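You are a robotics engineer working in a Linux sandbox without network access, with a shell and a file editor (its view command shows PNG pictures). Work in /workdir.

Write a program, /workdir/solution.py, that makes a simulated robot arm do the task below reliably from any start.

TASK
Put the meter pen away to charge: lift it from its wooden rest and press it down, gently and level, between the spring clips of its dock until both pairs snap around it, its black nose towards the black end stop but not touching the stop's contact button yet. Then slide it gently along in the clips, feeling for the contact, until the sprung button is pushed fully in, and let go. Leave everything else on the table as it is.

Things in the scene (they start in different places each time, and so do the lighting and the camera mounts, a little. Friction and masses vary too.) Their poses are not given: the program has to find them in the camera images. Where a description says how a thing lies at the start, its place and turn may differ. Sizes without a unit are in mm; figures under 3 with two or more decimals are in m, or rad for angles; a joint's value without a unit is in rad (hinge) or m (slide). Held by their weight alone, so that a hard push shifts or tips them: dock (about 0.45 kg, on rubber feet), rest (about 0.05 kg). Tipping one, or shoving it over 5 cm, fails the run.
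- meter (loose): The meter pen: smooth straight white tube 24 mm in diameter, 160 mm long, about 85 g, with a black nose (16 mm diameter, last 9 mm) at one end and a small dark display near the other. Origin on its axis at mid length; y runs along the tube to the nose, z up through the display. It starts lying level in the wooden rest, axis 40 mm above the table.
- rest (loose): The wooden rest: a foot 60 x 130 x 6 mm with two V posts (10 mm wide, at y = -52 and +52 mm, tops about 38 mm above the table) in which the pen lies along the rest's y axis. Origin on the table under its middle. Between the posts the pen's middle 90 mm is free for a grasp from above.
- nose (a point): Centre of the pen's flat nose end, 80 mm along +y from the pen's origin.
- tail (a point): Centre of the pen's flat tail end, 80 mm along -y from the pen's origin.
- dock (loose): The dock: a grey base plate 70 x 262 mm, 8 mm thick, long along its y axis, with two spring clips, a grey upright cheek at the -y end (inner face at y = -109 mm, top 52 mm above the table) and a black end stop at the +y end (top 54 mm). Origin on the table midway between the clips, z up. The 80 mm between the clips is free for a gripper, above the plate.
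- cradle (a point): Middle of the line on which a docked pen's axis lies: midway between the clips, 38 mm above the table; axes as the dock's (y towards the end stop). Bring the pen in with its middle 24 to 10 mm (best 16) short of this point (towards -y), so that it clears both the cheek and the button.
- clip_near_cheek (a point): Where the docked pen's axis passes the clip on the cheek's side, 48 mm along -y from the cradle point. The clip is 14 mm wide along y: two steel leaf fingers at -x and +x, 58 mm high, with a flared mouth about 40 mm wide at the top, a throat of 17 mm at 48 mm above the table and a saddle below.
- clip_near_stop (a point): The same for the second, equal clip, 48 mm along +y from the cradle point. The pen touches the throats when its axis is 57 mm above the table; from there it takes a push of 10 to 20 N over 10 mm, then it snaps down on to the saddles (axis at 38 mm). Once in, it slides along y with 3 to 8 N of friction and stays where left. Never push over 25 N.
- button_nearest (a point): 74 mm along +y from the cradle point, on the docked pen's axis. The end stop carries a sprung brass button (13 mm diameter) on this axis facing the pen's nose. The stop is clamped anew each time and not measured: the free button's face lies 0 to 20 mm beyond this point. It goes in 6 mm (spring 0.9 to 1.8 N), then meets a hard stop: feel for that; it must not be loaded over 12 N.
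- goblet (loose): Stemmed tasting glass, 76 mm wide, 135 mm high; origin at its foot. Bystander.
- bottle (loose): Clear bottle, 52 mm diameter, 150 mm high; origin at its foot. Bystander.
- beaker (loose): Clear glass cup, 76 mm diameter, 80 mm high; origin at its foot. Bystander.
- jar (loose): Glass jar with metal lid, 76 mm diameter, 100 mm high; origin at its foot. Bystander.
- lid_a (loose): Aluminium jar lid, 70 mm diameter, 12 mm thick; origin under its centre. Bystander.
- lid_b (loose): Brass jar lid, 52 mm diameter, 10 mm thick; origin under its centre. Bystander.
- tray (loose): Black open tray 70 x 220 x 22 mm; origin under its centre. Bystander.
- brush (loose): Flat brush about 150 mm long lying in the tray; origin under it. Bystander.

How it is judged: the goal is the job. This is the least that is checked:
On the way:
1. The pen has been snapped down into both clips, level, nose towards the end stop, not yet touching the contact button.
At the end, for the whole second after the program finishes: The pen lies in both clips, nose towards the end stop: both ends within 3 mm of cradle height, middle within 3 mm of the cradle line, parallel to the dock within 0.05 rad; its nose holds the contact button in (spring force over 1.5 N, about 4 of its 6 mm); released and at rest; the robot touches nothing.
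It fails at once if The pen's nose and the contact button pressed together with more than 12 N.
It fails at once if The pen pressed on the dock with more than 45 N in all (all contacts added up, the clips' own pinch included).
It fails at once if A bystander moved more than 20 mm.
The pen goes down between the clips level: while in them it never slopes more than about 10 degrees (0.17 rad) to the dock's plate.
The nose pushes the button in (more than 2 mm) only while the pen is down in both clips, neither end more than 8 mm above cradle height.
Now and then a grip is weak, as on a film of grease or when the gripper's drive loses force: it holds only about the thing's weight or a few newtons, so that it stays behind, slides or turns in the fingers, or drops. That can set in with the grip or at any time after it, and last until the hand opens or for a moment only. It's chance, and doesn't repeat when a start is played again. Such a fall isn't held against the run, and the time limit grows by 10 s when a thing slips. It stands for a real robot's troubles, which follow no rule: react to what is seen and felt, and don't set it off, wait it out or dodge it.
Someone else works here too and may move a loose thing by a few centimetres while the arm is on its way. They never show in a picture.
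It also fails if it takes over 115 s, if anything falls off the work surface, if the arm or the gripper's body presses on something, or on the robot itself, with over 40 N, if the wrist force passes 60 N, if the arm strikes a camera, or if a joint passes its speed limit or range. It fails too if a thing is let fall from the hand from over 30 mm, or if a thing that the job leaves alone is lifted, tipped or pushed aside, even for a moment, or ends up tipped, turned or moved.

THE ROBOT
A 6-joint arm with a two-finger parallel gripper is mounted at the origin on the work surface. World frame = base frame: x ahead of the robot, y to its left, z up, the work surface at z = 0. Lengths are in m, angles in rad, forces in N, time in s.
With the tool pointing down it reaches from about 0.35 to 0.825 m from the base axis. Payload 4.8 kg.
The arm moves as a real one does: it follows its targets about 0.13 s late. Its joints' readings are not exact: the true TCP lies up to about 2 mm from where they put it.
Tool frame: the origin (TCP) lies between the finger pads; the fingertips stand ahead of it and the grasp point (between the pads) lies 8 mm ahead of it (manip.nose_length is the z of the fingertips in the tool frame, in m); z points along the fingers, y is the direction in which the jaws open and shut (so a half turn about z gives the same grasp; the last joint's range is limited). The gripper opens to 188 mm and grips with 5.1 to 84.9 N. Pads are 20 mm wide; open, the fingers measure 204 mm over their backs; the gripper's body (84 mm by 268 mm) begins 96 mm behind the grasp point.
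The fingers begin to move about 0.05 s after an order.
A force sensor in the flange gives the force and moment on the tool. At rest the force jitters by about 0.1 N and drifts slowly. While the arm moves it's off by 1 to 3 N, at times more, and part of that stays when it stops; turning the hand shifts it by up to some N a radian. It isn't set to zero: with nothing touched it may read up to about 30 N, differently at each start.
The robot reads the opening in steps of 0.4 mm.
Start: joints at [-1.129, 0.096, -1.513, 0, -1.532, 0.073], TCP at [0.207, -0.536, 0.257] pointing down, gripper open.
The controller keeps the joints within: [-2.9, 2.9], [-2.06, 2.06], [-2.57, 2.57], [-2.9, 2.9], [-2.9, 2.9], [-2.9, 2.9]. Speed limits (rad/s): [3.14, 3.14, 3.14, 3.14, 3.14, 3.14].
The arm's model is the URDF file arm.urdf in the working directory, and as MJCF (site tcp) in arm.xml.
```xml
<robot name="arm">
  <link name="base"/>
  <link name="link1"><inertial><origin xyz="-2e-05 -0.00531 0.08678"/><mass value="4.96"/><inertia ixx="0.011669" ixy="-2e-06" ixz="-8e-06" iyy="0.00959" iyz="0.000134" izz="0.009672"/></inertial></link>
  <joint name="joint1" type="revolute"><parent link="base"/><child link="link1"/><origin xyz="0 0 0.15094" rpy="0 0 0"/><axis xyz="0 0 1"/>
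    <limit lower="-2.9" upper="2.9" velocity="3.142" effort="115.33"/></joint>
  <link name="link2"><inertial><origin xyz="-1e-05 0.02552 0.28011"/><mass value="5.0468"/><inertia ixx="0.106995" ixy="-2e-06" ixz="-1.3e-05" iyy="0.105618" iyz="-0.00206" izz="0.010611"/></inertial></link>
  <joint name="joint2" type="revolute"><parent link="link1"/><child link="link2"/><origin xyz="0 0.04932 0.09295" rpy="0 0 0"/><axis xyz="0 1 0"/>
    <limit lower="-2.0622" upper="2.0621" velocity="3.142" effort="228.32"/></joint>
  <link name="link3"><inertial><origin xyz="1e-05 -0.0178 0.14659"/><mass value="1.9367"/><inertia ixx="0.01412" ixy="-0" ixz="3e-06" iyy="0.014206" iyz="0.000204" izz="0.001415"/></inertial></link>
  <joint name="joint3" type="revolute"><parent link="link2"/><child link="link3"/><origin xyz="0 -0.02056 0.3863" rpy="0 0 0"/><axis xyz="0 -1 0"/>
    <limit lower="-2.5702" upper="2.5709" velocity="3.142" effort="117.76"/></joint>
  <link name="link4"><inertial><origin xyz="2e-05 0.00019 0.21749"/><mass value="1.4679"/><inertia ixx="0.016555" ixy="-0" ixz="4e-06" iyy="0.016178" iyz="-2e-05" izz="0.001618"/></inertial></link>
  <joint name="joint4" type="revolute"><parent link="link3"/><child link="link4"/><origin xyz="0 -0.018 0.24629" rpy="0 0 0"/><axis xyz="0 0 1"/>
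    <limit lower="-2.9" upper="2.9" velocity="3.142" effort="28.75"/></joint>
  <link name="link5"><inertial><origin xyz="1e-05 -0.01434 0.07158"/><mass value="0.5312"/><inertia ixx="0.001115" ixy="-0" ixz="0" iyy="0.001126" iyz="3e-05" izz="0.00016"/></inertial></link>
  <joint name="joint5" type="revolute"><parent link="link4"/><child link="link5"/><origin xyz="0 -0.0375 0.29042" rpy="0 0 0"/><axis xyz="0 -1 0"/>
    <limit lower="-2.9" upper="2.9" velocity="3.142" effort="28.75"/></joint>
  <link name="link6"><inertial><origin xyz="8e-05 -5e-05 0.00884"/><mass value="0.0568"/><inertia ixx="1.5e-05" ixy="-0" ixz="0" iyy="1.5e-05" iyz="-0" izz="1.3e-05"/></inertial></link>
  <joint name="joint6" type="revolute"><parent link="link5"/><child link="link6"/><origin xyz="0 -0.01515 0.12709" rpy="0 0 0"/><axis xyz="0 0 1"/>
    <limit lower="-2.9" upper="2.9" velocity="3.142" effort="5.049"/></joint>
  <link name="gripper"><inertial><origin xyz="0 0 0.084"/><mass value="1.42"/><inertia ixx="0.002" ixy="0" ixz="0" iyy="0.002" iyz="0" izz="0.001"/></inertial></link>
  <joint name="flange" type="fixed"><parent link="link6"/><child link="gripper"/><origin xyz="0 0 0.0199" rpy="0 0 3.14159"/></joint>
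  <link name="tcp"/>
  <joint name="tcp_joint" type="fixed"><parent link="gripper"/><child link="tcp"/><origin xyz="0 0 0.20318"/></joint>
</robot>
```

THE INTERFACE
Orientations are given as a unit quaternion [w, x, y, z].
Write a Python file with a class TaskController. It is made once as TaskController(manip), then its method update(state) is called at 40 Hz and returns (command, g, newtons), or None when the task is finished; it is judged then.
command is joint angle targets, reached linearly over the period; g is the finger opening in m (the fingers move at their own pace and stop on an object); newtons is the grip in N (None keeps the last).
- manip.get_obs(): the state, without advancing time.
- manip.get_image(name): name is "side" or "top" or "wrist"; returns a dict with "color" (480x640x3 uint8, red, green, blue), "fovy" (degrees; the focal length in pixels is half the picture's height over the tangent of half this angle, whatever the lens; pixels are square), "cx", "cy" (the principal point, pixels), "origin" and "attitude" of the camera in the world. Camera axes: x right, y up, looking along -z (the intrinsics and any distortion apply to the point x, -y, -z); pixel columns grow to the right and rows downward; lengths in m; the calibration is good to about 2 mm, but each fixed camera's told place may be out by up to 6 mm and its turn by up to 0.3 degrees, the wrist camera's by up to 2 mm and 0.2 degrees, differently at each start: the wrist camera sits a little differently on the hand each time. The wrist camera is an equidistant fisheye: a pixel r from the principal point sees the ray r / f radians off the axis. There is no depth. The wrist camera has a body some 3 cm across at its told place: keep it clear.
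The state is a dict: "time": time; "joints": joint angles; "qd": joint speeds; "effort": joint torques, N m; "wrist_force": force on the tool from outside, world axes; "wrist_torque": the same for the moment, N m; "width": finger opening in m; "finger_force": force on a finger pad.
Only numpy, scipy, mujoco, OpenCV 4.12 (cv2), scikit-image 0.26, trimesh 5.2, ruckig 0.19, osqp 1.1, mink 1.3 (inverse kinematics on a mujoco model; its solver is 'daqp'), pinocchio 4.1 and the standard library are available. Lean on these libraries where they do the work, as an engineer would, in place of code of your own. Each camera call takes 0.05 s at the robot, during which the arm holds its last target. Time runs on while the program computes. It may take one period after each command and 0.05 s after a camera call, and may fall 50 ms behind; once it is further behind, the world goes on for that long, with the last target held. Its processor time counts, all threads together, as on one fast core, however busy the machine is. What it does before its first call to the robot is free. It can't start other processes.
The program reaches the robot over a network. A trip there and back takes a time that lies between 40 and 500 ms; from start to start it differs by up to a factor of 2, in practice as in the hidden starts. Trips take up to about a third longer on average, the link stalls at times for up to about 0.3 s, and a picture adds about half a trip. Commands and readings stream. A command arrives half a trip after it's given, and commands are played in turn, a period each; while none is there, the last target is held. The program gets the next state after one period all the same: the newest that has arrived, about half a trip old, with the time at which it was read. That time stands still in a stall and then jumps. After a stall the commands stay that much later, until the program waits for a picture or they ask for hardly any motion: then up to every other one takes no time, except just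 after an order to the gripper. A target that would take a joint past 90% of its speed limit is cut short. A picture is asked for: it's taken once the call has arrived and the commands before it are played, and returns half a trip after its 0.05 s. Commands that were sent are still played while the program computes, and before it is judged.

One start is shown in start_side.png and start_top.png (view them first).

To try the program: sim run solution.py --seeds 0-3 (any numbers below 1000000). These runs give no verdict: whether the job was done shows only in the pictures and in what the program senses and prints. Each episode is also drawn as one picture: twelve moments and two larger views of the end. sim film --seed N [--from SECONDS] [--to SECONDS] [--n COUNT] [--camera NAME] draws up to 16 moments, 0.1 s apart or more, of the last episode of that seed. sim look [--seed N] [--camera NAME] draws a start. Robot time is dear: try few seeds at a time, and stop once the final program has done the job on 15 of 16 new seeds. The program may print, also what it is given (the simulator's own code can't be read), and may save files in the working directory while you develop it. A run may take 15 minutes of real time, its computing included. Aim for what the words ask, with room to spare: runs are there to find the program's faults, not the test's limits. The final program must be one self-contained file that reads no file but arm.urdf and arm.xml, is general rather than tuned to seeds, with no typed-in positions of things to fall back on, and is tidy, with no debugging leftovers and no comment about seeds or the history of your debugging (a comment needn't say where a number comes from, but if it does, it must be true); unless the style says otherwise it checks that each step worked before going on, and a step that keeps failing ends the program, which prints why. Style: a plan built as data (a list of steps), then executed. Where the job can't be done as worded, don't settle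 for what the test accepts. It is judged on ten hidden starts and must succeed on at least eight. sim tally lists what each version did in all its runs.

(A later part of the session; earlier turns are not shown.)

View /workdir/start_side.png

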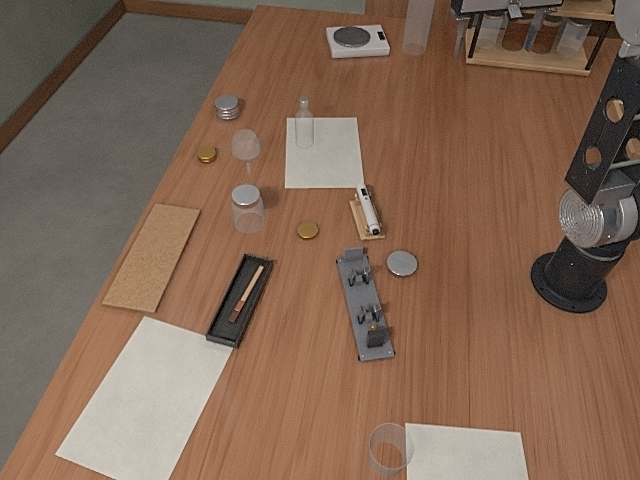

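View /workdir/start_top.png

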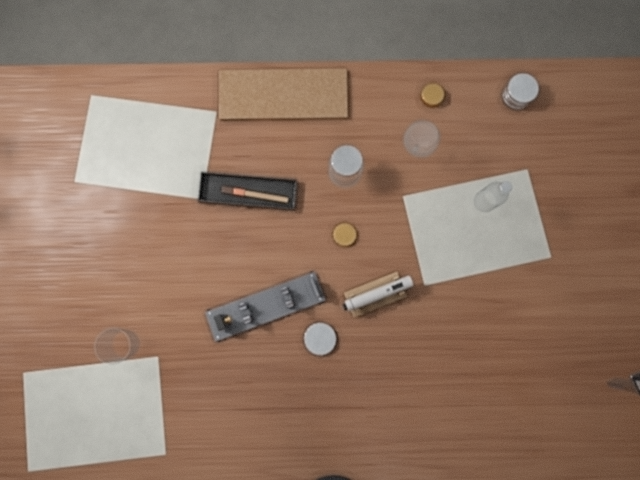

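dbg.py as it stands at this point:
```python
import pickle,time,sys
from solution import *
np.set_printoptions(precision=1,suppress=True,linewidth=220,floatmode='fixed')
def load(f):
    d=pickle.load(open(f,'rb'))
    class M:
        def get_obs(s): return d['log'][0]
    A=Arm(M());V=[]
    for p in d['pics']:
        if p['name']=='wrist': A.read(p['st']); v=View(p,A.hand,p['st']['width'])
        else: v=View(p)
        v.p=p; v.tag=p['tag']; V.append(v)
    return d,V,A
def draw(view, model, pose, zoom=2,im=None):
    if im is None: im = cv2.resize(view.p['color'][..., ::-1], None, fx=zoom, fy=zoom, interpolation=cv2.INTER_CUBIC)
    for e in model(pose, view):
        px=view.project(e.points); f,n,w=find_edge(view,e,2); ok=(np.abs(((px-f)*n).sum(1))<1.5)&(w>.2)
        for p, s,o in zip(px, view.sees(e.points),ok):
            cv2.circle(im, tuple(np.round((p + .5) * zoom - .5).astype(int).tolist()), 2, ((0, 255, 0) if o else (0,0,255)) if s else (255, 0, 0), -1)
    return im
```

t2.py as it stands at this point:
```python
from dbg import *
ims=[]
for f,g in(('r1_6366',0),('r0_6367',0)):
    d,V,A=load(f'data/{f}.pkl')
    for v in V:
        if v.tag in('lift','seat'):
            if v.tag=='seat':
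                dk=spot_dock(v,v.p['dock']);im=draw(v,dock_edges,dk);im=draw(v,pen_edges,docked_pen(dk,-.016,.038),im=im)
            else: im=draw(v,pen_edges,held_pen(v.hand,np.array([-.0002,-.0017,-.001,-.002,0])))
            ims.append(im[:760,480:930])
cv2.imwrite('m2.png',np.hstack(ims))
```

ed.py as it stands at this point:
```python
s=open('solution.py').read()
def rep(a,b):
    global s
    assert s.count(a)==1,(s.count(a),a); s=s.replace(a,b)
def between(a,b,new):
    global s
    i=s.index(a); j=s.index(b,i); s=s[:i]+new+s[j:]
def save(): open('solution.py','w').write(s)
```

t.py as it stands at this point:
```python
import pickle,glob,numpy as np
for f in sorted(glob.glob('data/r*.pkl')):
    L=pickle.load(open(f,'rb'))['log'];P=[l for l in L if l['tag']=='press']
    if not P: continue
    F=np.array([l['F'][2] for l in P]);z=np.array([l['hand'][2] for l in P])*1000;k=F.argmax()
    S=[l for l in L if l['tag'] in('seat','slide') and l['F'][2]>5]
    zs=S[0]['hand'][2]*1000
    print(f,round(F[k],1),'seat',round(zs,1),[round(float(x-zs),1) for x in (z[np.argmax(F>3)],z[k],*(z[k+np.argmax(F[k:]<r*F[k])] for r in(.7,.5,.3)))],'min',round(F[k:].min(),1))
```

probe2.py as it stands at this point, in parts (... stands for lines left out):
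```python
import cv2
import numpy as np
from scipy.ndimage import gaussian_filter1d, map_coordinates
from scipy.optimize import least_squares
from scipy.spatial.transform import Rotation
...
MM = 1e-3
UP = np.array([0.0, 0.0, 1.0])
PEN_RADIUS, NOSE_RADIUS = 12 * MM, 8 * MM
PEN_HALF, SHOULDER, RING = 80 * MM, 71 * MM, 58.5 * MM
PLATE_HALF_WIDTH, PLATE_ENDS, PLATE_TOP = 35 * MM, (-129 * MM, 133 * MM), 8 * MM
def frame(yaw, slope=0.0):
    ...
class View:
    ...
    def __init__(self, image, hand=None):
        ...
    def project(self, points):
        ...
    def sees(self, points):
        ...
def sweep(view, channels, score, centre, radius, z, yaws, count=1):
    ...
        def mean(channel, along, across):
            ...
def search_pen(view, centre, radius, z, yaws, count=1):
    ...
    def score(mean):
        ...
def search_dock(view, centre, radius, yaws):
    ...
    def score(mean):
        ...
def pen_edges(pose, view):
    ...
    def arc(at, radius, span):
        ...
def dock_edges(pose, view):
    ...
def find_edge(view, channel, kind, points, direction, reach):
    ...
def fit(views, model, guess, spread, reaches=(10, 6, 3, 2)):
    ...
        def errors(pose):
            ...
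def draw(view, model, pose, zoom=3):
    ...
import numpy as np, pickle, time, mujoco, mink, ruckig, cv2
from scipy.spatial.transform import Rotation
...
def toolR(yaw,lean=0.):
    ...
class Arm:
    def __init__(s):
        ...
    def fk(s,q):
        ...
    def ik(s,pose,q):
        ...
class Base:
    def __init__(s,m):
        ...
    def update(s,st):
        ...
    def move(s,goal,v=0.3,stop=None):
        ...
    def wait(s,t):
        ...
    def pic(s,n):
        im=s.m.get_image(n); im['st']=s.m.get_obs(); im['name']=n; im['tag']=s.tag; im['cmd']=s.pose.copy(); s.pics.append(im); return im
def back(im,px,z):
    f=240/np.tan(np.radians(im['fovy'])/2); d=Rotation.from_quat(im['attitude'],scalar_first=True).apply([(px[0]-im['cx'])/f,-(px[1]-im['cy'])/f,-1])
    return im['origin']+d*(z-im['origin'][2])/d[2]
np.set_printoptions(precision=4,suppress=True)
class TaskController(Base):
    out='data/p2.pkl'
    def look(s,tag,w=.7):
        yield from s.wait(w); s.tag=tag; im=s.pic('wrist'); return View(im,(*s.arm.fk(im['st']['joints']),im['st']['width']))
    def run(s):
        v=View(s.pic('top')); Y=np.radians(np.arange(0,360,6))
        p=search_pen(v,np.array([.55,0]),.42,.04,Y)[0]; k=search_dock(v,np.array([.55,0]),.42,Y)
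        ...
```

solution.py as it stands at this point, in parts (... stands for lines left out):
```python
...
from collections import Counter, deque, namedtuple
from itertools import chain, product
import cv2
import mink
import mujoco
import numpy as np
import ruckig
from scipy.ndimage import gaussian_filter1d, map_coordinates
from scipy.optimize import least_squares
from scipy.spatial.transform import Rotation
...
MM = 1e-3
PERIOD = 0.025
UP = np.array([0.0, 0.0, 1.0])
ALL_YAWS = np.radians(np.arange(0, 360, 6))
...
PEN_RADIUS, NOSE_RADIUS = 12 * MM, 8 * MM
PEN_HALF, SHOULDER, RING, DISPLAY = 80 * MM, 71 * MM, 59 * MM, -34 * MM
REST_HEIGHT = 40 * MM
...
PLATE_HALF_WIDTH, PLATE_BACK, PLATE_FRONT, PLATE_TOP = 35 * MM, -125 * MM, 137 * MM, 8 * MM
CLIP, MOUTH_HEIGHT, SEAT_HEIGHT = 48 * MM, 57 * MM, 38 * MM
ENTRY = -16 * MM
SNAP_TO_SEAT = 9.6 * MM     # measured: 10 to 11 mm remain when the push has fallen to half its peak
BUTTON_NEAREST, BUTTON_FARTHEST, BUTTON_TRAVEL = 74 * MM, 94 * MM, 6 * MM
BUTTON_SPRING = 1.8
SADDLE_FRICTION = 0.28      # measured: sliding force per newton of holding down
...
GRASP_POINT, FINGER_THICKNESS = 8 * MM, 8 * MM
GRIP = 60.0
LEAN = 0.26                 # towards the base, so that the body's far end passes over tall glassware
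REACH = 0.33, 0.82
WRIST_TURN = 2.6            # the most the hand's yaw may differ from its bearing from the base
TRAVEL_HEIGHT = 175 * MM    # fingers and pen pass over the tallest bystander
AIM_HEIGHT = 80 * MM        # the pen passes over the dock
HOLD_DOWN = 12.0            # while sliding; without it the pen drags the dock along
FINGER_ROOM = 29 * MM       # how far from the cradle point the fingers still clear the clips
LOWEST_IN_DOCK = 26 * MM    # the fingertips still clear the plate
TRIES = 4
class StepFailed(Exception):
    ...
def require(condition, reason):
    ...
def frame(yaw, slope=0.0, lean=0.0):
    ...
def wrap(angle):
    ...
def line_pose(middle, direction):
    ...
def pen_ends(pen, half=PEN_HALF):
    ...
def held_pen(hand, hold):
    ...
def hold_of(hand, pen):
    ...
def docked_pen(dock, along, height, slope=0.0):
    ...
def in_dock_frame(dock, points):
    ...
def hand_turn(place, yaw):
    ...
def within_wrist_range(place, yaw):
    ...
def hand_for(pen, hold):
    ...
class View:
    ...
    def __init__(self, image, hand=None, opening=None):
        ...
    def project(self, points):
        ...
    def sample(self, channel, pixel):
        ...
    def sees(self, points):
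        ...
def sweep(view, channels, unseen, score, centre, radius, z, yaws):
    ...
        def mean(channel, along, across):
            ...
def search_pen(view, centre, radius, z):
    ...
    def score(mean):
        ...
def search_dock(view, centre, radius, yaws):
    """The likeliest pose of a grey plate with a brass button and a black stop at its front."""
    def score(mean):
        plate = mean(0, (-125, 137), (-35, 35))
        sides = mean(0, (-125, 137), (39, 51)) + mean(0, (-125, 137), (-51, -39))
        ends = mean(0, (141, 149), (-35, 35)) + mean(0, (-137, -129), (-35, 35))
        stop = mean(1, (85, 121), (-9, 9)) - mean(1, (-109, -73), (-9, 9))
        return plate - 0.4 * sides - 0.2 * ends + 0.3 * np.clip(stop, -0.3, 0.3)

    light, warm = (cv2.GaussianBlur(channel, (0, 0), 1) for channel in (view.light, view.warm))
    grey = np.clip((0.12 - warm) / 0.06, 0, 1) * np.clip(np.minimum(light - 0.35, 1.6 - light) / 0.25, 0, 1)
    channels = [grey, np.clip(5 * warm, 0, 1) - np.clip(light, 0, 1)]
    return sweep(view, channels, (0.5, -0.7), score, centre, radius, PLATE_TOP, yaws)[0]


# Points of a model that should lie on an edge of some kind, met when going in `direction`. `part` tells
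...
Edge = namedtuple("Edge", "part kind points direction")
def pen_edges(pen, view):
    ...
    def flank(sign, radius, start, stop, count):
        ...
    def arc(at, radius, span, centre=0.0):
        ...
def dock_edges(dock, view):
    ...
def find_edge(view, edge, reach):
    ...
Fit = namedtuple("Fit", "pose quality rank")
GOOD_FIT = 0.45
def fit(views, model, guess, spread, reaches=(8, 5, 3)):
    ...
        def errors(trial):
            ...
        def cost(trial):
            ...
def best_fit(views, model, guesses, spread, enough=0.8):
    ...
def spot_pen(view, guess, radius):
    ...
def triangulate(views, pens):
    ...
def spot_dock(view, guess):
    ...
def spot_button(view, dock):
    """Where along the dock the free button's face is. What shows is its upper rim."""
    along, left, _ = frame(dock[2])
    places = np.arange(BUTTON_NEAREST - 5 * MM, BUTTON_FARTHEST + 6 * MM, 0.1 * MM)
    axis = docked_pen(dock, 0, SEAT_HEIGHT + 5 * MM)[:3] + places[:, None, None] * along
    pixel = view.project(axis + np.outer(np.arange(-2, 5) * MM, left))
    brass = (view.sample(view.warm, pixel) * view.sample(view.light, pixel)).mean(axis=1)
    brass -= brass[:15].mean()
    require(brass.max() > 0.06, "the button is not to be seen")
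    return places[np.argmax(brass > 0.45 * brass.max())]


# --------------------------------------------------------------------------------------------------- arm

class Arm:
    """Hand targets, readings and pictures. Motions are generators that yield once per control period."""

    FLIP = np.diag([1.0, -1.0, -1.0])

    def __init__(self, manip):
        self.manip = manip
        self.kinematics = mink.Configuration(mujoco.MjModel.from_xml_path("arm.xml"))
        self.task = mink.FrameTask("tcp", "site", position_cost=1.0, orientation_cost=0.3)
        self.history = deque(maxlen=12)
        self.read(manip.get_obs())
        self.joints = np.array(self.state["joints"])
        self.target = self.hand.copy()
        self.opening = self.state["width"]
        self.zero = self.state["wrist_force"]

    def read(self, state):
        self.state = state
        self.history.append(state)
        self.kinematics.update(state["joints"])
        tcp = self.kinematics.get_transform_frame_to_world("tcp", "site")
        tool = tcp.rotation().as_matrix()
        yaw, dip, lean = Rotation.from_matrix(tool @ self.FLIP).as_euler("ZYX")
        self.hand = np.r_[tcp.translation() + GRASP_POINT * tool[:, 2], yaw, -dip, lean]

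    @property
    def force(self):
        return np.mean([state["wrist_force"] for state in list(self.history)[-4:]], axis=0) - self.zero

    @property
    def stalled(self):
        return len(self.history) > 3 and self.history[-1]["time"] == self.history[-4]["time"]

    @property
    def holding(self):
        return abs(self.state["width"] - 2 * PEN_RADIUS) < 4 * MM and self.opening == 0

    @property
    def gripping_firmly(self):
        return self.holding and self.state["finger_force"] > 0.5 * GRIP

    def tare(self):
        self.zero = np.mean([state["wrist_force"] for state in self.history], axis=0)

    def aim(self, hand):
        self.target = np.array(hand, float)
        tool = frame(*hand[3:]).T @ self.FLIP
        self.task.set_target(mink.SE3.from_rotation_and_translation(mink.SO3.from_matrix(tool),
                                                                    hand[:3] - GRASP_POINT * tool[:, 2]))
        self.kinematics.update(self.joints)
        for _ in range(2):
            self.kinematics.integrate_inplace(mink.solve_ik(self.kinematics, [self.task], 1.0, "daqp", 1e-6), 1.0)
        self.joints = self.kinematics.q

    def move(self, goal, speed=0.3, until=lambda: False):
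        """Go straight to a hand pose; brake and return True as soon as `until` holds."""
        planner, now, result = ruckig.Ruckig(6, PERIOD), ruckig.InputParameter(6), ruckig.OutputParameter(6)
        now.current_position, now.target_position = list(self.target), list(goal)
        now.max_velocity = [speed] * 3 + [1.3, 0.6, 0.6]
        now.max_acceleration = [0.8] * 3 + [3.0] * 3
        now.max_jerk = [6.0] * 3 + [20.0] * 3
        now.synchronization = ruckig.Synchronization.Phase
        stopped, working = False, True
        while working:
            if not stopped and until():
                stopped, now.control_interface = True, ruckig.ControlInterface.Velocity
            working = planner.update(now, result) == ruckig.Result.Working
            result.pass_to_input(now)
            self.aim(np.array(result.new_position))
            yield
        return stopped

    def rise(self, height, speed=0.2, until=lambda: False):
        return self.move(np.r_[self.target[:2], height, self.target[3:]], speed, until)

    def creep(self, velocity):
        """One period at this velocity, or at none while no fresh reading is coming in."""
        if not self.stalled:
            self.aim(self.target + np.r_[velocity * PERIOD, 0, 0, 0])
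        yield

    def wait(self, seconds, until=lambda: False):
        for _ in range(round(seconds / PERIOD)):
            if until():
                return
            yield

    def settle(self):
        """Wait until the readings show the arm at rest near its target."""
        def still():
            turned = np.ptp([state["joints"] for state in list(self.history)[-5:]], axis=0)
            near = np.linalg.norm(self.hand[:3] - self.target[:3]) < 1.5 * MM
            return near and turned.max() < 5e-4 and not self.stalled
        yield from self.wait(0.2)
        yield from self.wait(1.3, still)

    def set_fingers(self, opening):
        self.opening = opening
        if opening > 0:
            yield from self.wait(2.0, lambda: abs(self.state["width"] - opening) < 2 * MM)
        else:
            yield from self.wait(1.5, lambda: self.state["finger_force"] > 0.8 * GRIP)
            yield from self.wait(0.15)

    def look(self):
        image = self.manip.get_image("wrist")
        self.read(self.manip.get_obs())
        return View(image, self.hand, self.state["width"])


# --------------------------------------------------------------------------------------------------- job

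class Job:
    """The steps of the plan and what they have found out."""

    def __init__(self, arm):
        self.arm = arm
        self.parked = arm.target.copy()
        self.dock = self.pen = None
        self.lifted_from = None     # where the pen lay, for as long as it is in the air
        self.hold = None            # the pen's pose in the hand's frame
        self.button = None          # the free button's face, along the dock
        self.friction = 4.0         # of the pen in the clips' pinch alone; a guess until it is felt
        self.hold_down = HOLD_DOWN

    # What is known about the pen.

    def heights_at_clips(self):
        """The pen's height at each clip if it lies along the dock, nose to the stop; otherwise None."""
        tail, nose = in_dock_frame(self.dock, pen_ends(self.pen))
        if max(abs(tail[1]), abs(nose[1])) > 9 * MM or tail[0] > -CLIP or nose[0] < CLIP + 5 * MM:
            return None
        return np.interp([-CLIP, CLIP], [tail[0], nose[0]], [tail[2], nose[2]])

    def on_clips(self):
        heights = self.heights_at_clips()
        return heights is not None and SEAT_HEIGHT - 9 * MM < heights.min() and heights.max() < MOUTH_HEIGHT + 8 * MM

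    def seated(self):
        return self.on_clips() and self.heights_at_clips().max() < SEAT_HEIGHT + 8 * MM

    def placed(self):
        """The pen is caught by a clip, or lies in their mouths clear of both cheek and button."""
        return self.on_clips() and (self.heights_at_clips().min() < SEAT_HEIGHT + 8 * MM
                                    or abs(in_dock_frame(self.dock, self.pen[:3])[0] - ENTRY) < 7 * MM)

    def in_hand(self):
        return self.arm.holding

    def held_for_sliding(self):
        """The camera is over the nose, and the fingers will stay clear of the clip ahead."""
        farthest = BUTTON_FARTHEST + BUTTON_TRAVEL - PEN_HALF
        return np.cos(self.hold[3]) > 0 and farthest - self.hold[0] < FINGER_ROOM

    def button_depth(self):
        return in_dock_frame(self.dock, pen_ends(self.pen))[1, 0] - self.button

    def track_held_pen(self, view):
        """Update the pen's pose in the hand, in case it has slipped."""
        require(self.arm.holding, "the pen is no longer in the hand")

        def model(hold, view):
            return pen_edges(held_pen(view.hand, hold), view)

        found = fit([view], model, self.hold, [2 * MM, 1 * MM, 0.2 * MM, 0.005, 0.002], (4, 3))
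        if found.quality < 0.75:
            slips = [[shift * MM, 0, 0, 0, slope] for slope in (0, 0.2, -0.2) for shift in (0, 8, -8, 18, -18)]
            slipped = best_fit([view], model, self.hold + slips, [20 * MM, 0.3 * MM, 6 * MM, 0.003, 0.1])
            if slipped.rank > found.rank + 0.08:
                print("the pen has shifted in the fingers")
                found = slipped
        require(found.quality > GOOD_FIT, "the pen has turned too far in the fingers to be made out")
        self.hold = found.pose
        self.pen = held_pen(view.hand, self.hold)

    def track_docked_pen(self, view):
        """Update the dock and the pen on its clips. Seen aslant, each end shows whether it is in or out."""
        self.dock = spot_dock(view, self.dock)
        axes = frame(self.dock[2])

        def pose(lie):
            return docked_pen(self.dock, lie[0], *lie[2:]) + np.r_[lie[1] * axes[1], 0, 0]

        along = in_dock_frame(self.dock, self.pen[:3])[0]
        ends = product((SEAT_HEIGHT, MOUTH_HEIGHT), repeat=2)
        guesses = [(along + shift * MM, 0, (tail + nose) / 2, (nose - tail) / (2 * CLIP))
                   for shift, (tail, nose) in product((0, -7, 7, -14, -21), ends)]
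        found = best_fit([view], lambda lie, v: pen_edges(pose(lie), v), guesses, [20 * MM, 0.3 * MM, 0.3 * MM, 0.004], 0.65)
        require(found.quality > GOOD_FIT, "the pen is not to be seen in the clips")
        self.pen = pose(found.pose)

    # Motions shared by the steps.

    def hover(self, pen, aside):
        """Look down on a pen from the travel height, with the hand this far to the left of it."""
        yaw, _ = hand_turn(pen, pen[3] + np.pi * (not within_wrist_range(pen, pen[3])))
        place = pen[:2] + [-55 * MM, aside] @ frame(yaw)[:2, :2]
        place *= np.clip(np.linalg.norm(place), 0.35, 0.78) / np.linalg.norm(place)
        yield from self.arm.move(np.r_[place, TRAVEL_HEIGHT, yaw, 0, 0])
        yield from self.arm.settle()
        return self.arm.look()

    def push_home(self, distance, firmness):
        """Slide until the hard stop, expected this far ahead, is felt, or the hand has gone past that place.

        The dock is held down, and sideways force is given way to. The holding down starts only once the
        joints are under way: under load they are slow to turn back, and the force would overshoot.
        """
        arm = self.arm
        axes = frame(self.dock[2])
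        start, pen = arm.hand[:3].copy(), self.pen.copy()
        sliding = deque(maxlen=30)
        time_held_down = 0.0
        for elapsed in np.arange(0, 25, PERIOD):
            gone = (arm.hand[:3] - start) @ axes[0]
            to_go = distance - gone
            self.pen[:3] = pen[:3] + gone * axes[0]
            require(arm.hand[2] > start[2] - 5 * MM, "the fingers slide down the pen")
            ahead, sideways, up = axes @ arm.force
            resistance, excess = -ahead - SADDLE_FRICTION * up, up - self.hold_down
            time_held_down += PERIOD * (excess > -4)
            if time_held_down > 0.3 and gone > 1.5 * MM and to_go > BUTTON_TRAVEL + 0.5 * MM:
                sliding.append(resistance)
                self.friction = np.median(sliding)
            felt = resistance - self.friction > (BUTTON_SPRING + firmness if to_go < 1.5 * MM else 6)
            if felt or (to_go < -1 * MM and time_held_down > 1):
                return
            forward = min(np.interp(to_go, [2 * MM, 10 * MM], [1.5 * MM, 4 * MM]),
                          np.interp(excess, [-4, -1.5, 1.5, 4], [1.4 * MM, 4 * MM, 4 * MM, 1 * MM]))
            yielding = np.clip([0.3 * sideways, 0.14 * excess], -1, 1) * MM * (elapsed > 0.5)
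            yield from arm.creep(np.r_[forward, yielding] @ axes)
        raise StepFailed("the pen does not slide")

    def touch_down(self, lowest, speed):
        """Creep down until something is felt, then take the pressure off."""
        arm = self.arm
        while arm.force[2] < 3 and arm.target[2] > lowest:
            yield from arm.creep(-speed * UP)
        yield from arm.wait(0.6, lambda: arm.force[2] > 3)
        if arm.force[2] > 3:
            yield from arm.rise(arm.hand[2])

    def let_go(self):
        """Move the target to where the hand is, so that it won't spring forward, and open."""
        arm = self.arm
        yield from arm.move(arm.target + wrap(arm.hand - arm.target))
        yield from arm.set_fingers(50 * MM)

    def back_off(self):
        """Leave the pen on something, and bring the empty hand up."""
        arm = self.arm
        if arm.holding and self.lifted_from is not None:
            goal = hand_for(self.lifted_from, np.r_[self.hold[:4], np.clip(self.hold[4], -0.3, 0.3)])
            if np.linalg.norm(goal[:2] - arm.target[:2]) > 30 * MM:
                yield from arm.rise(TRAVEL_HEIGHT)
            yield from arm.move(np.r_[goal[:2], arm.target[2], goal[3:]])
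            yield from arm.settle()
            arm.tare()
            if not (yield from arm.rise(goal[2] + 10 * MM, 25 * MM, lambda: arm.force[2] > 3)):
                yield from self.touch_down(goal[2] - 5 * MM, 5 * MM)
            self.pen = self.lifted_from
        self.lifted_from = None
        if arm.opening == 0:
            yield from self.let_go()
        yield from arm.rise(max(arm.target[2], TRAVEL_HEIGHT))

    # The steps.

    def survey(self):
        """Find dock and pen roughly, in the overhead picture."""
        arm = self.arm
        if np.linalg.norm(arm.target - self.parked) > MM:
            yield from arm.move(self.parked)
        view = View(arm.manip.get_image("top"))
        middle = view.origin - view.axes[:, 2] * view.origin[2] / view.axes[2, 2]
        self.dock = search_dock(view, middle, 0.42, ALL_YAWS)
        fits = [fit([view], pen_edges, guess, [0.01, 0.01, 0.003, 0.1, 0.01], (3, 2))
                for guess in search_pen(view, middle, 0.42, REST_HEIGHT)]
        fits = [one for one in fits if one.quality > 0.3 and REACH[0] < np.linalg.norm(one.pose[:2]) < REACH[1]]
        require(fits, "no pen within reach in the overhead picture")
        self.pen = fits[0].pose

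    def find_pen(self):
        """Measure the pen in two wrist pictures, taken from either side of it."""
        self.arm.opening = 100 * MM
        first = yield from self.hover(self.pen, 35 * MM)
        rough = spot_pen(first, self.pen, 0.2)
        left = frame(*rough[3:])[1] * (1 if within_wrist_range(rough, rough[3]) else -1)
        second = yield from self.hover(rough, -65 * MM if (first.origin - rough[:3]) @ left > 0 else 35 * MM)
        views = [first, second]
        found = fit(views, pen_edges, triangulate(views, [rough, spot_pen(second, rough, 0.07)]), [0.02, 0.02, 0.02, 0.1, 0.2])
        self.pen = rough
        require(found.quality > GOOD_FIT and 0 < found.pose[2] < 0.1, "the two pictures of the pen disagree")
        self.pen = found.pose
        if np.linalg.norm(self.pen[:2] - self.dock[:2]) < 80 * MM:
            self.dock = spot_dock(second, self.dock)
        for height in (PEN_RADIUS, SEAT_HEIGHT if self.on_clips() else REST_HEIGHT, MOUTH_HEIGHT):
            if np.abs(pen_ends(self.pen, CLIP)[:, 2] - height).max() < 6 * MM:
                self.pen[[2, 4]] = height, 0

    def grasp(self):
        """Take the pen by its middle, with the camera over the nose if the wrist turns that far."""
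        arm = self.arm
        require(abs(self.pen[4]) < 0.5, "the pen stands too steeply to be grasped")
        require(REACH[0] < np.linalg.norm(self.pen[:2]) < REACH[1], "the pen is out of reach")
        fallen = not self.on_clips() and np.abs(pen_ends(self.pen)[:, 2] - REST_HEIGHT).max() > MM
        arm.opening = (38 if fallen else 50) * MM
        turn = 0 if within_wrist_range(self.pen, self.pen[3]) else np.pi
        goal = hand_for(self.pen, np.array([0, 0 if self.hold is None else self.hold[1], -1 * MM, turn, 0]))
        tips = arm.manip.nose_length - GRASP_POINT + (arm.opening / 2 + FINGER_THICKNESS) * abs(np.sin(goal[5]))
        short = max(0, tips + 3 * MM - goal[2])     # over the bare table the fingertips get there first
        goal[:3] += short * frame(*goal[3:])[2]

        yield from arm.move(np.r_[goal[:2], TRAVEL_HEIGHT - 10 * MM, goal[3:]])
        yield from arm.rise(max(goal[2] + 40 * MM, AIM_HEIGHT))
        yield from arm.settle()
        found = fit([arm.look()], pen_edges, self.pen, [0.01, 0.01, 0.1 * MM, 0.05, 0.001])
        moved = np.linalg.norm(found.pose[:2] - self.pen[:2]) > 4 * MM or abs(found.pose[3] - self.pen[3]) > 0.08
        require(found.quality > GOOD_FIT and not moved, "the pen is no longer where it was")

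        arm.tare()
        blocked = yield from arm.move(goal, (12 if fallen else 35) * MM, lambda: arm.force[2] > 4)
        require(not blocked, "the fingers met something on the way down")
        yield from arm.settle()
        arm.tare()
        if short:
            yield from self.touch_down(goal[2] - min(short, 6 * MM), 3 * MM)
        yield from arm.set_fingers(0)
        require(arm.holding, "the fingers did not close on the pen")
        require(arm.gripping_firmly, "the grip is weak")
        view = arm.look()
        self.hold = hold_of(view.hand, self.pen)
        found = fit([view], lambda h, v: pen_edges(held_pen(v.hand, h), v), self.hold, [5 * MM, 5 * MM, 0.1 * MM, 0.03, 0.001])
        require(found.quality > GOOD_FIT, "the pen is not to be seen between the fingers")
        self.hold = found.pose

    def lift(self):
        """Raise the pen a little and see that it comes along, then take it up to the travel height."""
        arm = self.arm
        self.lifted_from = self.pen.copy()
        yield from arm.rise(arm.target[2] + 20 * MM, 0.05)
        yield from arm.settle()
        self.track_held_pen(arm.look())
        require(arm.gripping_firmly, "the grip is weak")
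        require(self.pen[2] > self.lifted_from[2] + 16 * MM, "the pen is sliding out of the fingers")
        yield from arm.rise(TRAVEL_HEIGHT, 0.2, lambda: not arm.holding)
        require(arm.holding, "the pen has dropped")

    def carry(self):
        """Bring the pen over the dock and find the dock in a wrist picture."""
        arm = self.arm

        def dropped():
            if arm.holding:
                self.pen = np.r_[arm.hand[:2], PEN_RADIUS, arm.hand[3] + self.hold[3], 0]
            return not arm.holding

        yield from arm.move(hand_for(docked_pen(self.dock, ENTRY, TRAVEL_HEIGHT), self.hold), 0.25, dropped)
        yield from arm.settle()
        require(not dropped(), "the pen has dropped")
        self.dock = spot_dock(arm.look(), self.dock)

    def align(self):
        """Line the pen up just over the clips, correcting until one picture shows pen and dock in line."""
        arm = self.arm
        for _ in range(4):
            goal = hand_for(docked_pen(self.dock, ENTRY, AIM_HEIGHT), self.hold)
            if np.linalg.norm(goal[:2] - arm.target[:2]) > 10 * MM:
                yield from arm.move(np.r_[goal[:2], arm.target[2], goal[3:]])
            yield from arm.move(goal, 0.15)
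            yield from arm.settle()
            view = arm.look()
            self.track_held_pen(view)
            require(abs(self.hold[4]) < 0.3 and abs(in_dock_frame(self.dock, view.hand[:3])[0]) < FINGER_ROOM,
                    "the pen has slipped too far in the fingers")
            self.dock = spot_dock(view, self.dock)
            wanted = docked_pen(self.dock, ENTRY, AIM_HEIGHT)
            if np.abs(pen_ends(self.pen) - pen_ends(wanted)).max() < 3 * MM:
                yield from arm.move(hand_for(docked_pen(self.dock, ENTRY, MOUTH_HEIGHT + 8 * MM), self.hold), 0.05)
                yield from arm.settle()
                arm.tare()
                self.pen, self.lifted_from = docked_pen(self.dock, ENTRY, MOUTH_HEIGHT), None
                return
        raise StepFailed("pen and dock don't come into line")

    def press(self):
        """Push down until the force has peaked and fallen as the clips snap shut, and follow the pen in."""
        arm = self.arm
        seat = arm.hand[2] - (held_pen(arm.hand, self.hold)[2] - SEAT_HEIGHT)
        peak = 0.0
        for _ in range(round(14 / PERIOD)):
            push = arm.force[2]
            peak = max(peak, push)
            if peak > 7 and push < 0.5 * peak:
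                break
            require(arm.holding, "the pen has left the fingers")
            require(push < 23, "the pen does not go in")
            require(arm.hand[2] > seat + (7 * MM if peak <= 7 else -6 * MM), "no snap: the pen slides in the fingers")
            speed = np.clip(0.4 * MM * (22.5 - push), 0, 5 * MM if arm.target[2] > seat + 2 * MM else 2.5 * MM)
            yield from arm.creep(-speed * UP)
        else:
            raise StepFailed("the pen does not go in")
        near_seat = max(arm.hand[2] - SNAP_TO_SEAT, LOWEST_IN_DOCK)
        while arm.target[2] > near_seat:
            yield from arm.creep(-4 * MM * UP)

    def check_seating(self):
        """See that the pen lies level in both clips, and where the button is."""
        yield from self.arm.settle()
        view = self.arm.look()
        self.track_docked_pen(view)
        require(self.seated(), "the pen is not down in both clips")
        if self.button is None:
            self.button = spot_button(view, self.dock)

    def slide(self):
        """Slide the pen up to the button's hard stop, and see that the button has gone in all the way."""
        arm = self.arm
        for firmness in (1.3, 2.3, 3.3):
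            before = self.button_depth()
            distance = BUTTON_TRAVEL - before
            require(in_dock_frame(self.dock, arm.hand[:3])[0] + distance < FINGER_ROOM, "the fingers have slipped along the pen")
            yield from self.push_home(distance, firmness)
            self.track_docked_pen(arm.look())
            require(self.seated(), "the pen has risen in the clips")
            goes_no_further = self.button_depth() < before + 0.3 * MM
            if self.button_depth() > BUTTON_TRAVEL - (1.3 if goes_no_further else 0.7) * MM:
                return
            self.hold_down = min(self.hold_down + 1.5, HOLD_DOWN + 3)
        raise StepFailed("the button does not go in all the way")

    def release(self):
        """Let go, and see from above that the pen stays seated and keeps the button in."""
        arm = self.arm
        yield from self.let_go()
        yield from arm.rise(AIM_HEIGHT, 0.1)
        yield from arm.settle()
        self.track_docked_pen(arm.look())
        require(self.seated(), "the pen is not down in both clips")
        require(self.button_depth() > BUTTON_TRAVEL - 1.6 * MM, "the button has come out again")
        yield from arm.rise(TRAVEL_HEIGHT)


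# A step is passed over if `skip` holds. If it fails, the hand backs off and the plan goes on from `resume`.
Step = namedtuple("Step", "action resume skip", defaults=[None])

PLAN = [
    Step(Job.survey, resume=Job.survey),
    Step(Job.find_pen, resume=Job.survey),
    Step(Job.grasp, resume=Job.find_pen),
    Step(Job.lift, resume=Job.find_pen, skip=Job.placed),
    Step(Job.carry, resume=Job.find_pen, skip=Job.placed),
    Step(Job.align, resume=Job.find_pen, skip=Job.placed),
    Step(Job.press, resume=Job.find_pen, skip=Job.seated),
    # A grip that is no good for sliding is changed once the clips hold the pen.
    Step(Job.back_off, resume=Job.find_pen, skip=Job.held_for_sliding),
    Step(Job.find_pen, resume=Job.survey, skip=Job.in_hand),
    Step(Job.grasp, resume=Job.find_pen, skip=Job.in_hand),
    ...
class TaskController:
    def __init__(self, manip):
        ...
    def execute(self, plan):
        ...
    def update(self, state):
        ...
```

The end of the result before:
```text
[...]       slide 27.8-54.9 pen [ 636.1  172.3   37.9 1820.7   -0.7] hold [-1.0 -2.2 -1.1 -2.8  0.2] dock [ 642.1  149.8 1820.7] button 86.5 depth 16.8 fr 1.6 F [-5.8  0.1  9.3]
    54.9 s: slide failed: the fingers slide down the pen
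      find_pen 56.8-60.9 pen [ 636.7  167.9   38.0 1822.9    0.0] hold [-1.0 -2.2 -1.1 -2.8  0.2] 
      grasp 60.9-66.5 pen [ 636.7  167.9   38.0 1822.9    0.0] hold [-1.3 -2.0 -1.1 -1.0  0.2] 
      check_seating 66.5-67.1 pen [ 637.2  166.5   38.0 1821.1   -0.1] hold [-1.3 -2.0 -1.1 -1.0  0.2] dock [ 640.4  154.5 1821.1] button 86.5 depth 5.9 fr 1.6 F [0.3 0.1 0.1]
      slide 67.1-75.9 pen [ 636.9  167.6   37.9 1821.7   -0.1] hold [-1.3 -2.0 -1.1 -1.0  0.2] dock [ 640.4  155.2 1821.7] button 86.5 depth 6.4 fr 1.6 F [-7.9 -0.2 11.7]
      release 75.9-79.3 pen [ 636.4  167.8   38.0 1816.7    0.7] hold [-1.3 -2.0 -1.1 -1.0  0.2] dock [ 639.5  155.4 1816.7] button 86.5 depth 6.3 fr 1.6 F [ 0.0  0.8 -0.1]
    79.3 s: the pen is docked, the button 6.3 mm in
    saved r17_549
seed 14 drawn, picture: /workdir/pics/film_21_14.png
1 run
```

```bash
cd /workdir; cat > t2.py <<'E'
from dbg import *
d,V,A=load('data/r15_29298.pkl');ims=[]
v=[v for v in V if v.tag=='carry'][0];g=v.p['dock']
f=fit([v],dock_edges,g,[.02,.02,.1]);print(g*1000,f.pose*1000,f);ims.append(draw(v,dock_edges,f.pose)[100:760,350:950])
s=search_dock(v,g,.08,g[2]+np.radians(np.arange(-30,31,3)));f=fit([v],dock_edges,s,[.02,.02,.1],(14,8,5,3));print(s*1000,f.pose*1000,f)
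ims.append(draw(v,dock_edges,s)[100:760,350:950]);ims.append(draw(v,dock_edges,f.pose)[100:760,350:950])
cv2.imwrite('m.png',np.hstack(ims))
E
python t2.py
```

View /workdir/m.png

```text
[ 532.7  163.2 1361.4] [ 518.9  161.6 1400.1] Fit(pose=array([0.5, 0.2, 1.4]), quality=np.float64(0.0), rank=np.float64(0.46923076923076923))
[ 519.2  176.3 1361.4] [ 519.9  167.3 1399.9] Fit(pose=array([0.5, 0.2, 1.4]), quality=np.float64(0.0), rank=np.float64(0.4411764705882353))
```

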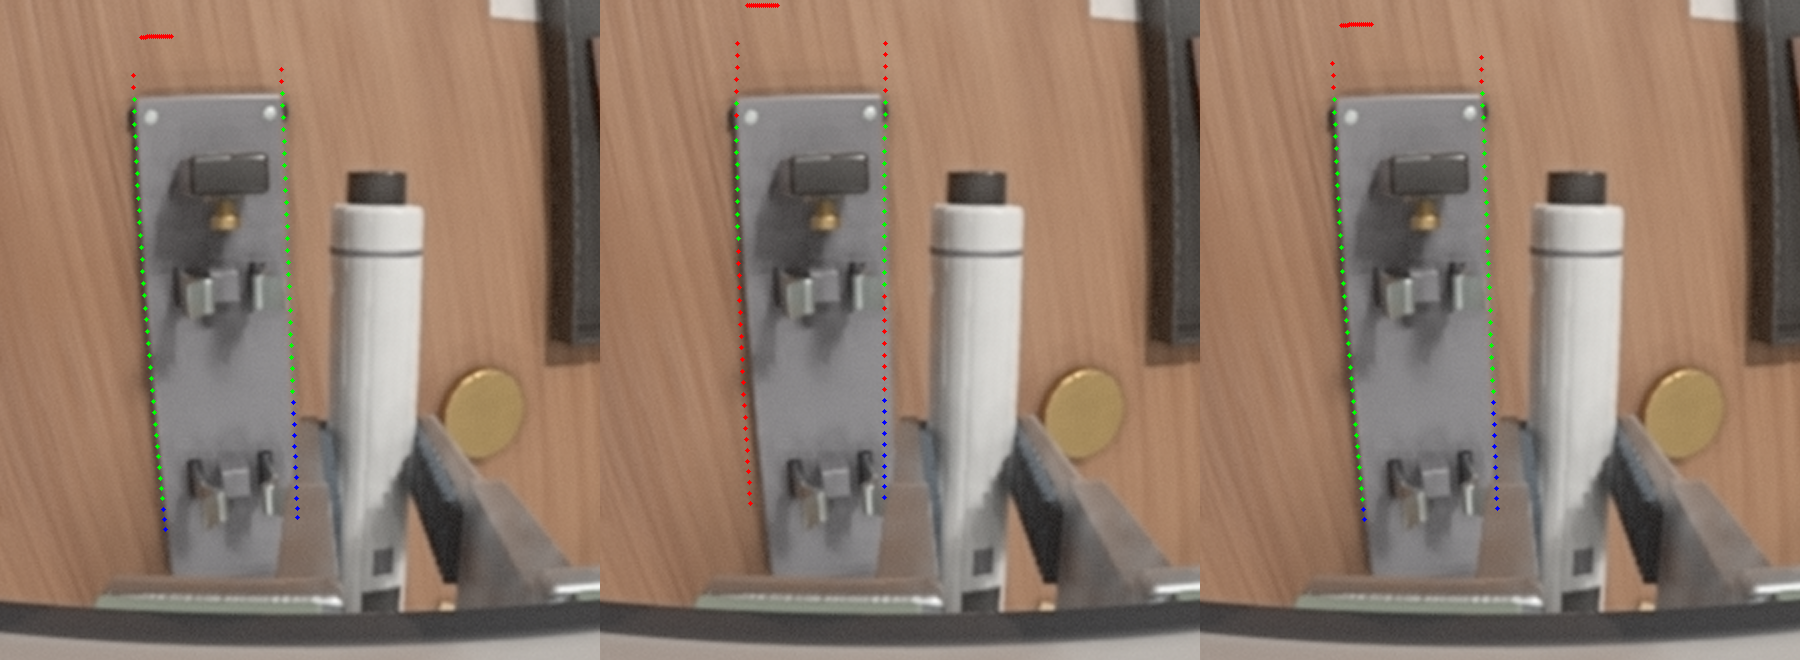

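```bash
cd /workdir; python - <<'E'
from ed import *
between("        ends = mean(0, (141","\n    light, warm","""        ends = (mean(0, (125, 135), (-33, 33)) - mean(0, (139, 149), (-33, 33))
                + mean(0, (-123, -113), (-33, 33)) - mean(0, (-137, -127), (-33, 33)))
        stop = mean(1, (85, 121), (-9, 9)) - mean(1, (-109, -73), (-9, 9))
        return plate - 0.4 * sides + 0.3 * ends + 0.4 * np.clip(stop, -0.2, 0.2)
""")
rep('self.state["finger_force"] > 0.5 * GRIP','self.state["finger_force"] > 0.75 * GRIP')
rep('''        """Bring the pen over the dock and find the dock in a wrist picture."""''','''        """Bring the pen over the dock, noting where it was last held."""''')
rep('''        require(not dropped(), "the pen has dropped")
        self.dock = spot_dock(arm.look(), self.dock)
''','''        require(not dropped(), "the pen has dropped")

    def find_dock(self):
        """Measure the dock in a wrist picture: it may have been moved since the survey."""
        yield from self.arm.wait(0.1)
        self.dock = spot_dock(self.arm.look(), self.dock)
''')
rep("""    Step(Job.align,""","""    Step(Job.find_dock, resume=Job.survey, skip=Job.placed),
    Step(Job.align,""")
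rep("""    Step(Job.press,""","""    Step(Job.level, resume=Job.find_pen, skip=Job.lies_level),
    Step(Job.press,""")
rep("""    def in_hand(self):""","""    def lies_level(self):
        return abs(self.pen[4]) < 0.1

    def in_hand(self):""")
rep('''    def press(self):''','''    def level(self):
        """A slip has left only one end in its clip: swing the other end down into its own."""
        arm = self.arm
        seated = docked_pen(self.dock, in_dock_frame(self.dock, self.pen[:3])[0], SEAT_HEIGHT + 1.5 * MM)
        blocked = yield from arm.move(hand_for(seated, self.hold), 2.5 * MM, lambda: arm.force[2] > 18)
        require(not blocked, "the raised end does not go in")
        self.pen = seated

    def press(self):''')
rep("""            require(push < 23,""","""            require(arm.gripping_firmly or not 1.5 < peak < 7, "the grip is weak")
            require(push < 23,""")
rep("if felt or (to_go < -1 * MM and time_held_down > 1):","if felt or to_go < (-1 if time_held_down > 1 else -5) * MM:")
save()
E
cat > t2.py <<'E'
from dbg import *
import glob
rng=np.random.default_rng(0);n=bad=0
for f in sorted(glob.glob('data/r*.pkl')):
    d,V,A=load(f);S=[v for v in V if v.tag in('carry','align')][:2]+[v for v in V if v.tag in('seat','check_seating')][:1]
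    for v in S:
        try: ref=spot_dock(v,v.p['dock'])
        except StepFailed: print('REF FAIL',f,v.tag);continue
        q=fit([v],dock_edges,ref,[.02,.02,.1]).quality
        if q<.75: print('low',f,v.tag,q)
        for k in range(4):
            g=ref+rng.uniform(-1,1,3)*[.05,.05,.25]*(1 if k else .25);n+=1
            try: e=(spot_dock(v,g)-ref)*1000
            except StepFailed: e=np.full(3,999)
            if np.abs(e[:2]).max()>1.2 or abs(e[2])>10: bad+=1;print(f,v.tag,(g-ref)*1000,e)
print(n,bad)
top=pickle.load(open('data/p2.pkl','rb'))['pics'][0]
print([round(search_dock(View(dict(top,color=cv2.imread(f'looks/top_{i}.png')[...,::-1])),np.array([.55,0]),.42,ALL_YAWS)[2].item(),2) for i in range(40)])
E
python t2.py
```

```text
low data/r10_19798.pkl check_seating 0.574468085106383
low data/r12_23250.pkl check_seating 0.5957446808510638
low data/r16_31153.pkl check_seating 0.7021276595744681
low data/r1_6366.pkl seat 0.5531914893617021
low data/r2_9560.pkl seat 0.5531914893617021
low data/r3_9559.pkl seat 0.5531914893617021
low data/r4_9561.pkl seat 0.5833333333333334
low data/r6_15384.pkl seat 0.5531914893617021
low data/r9_19800.pkl check_seating 0.723404255319149
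212 0
[1.26, 1.88, 1.26, 1.57, 1.26, 1.36, 1.47, 1.36, 1.68, 1.78, 1.26, 1.26, 1.36, 1.36, 1.78, 1.26, 1.47, 1.47, 1.26, 1.26, 1.57, 1.26, 1.68, 1.26, 1.57, 1.47, 1.68, 1.36, 1.26, 1.36, 1.68, 1.47, 1.47, 1.36, 1.68, 1.88, 1.47, 1.68, 1.57, 1.47]
```

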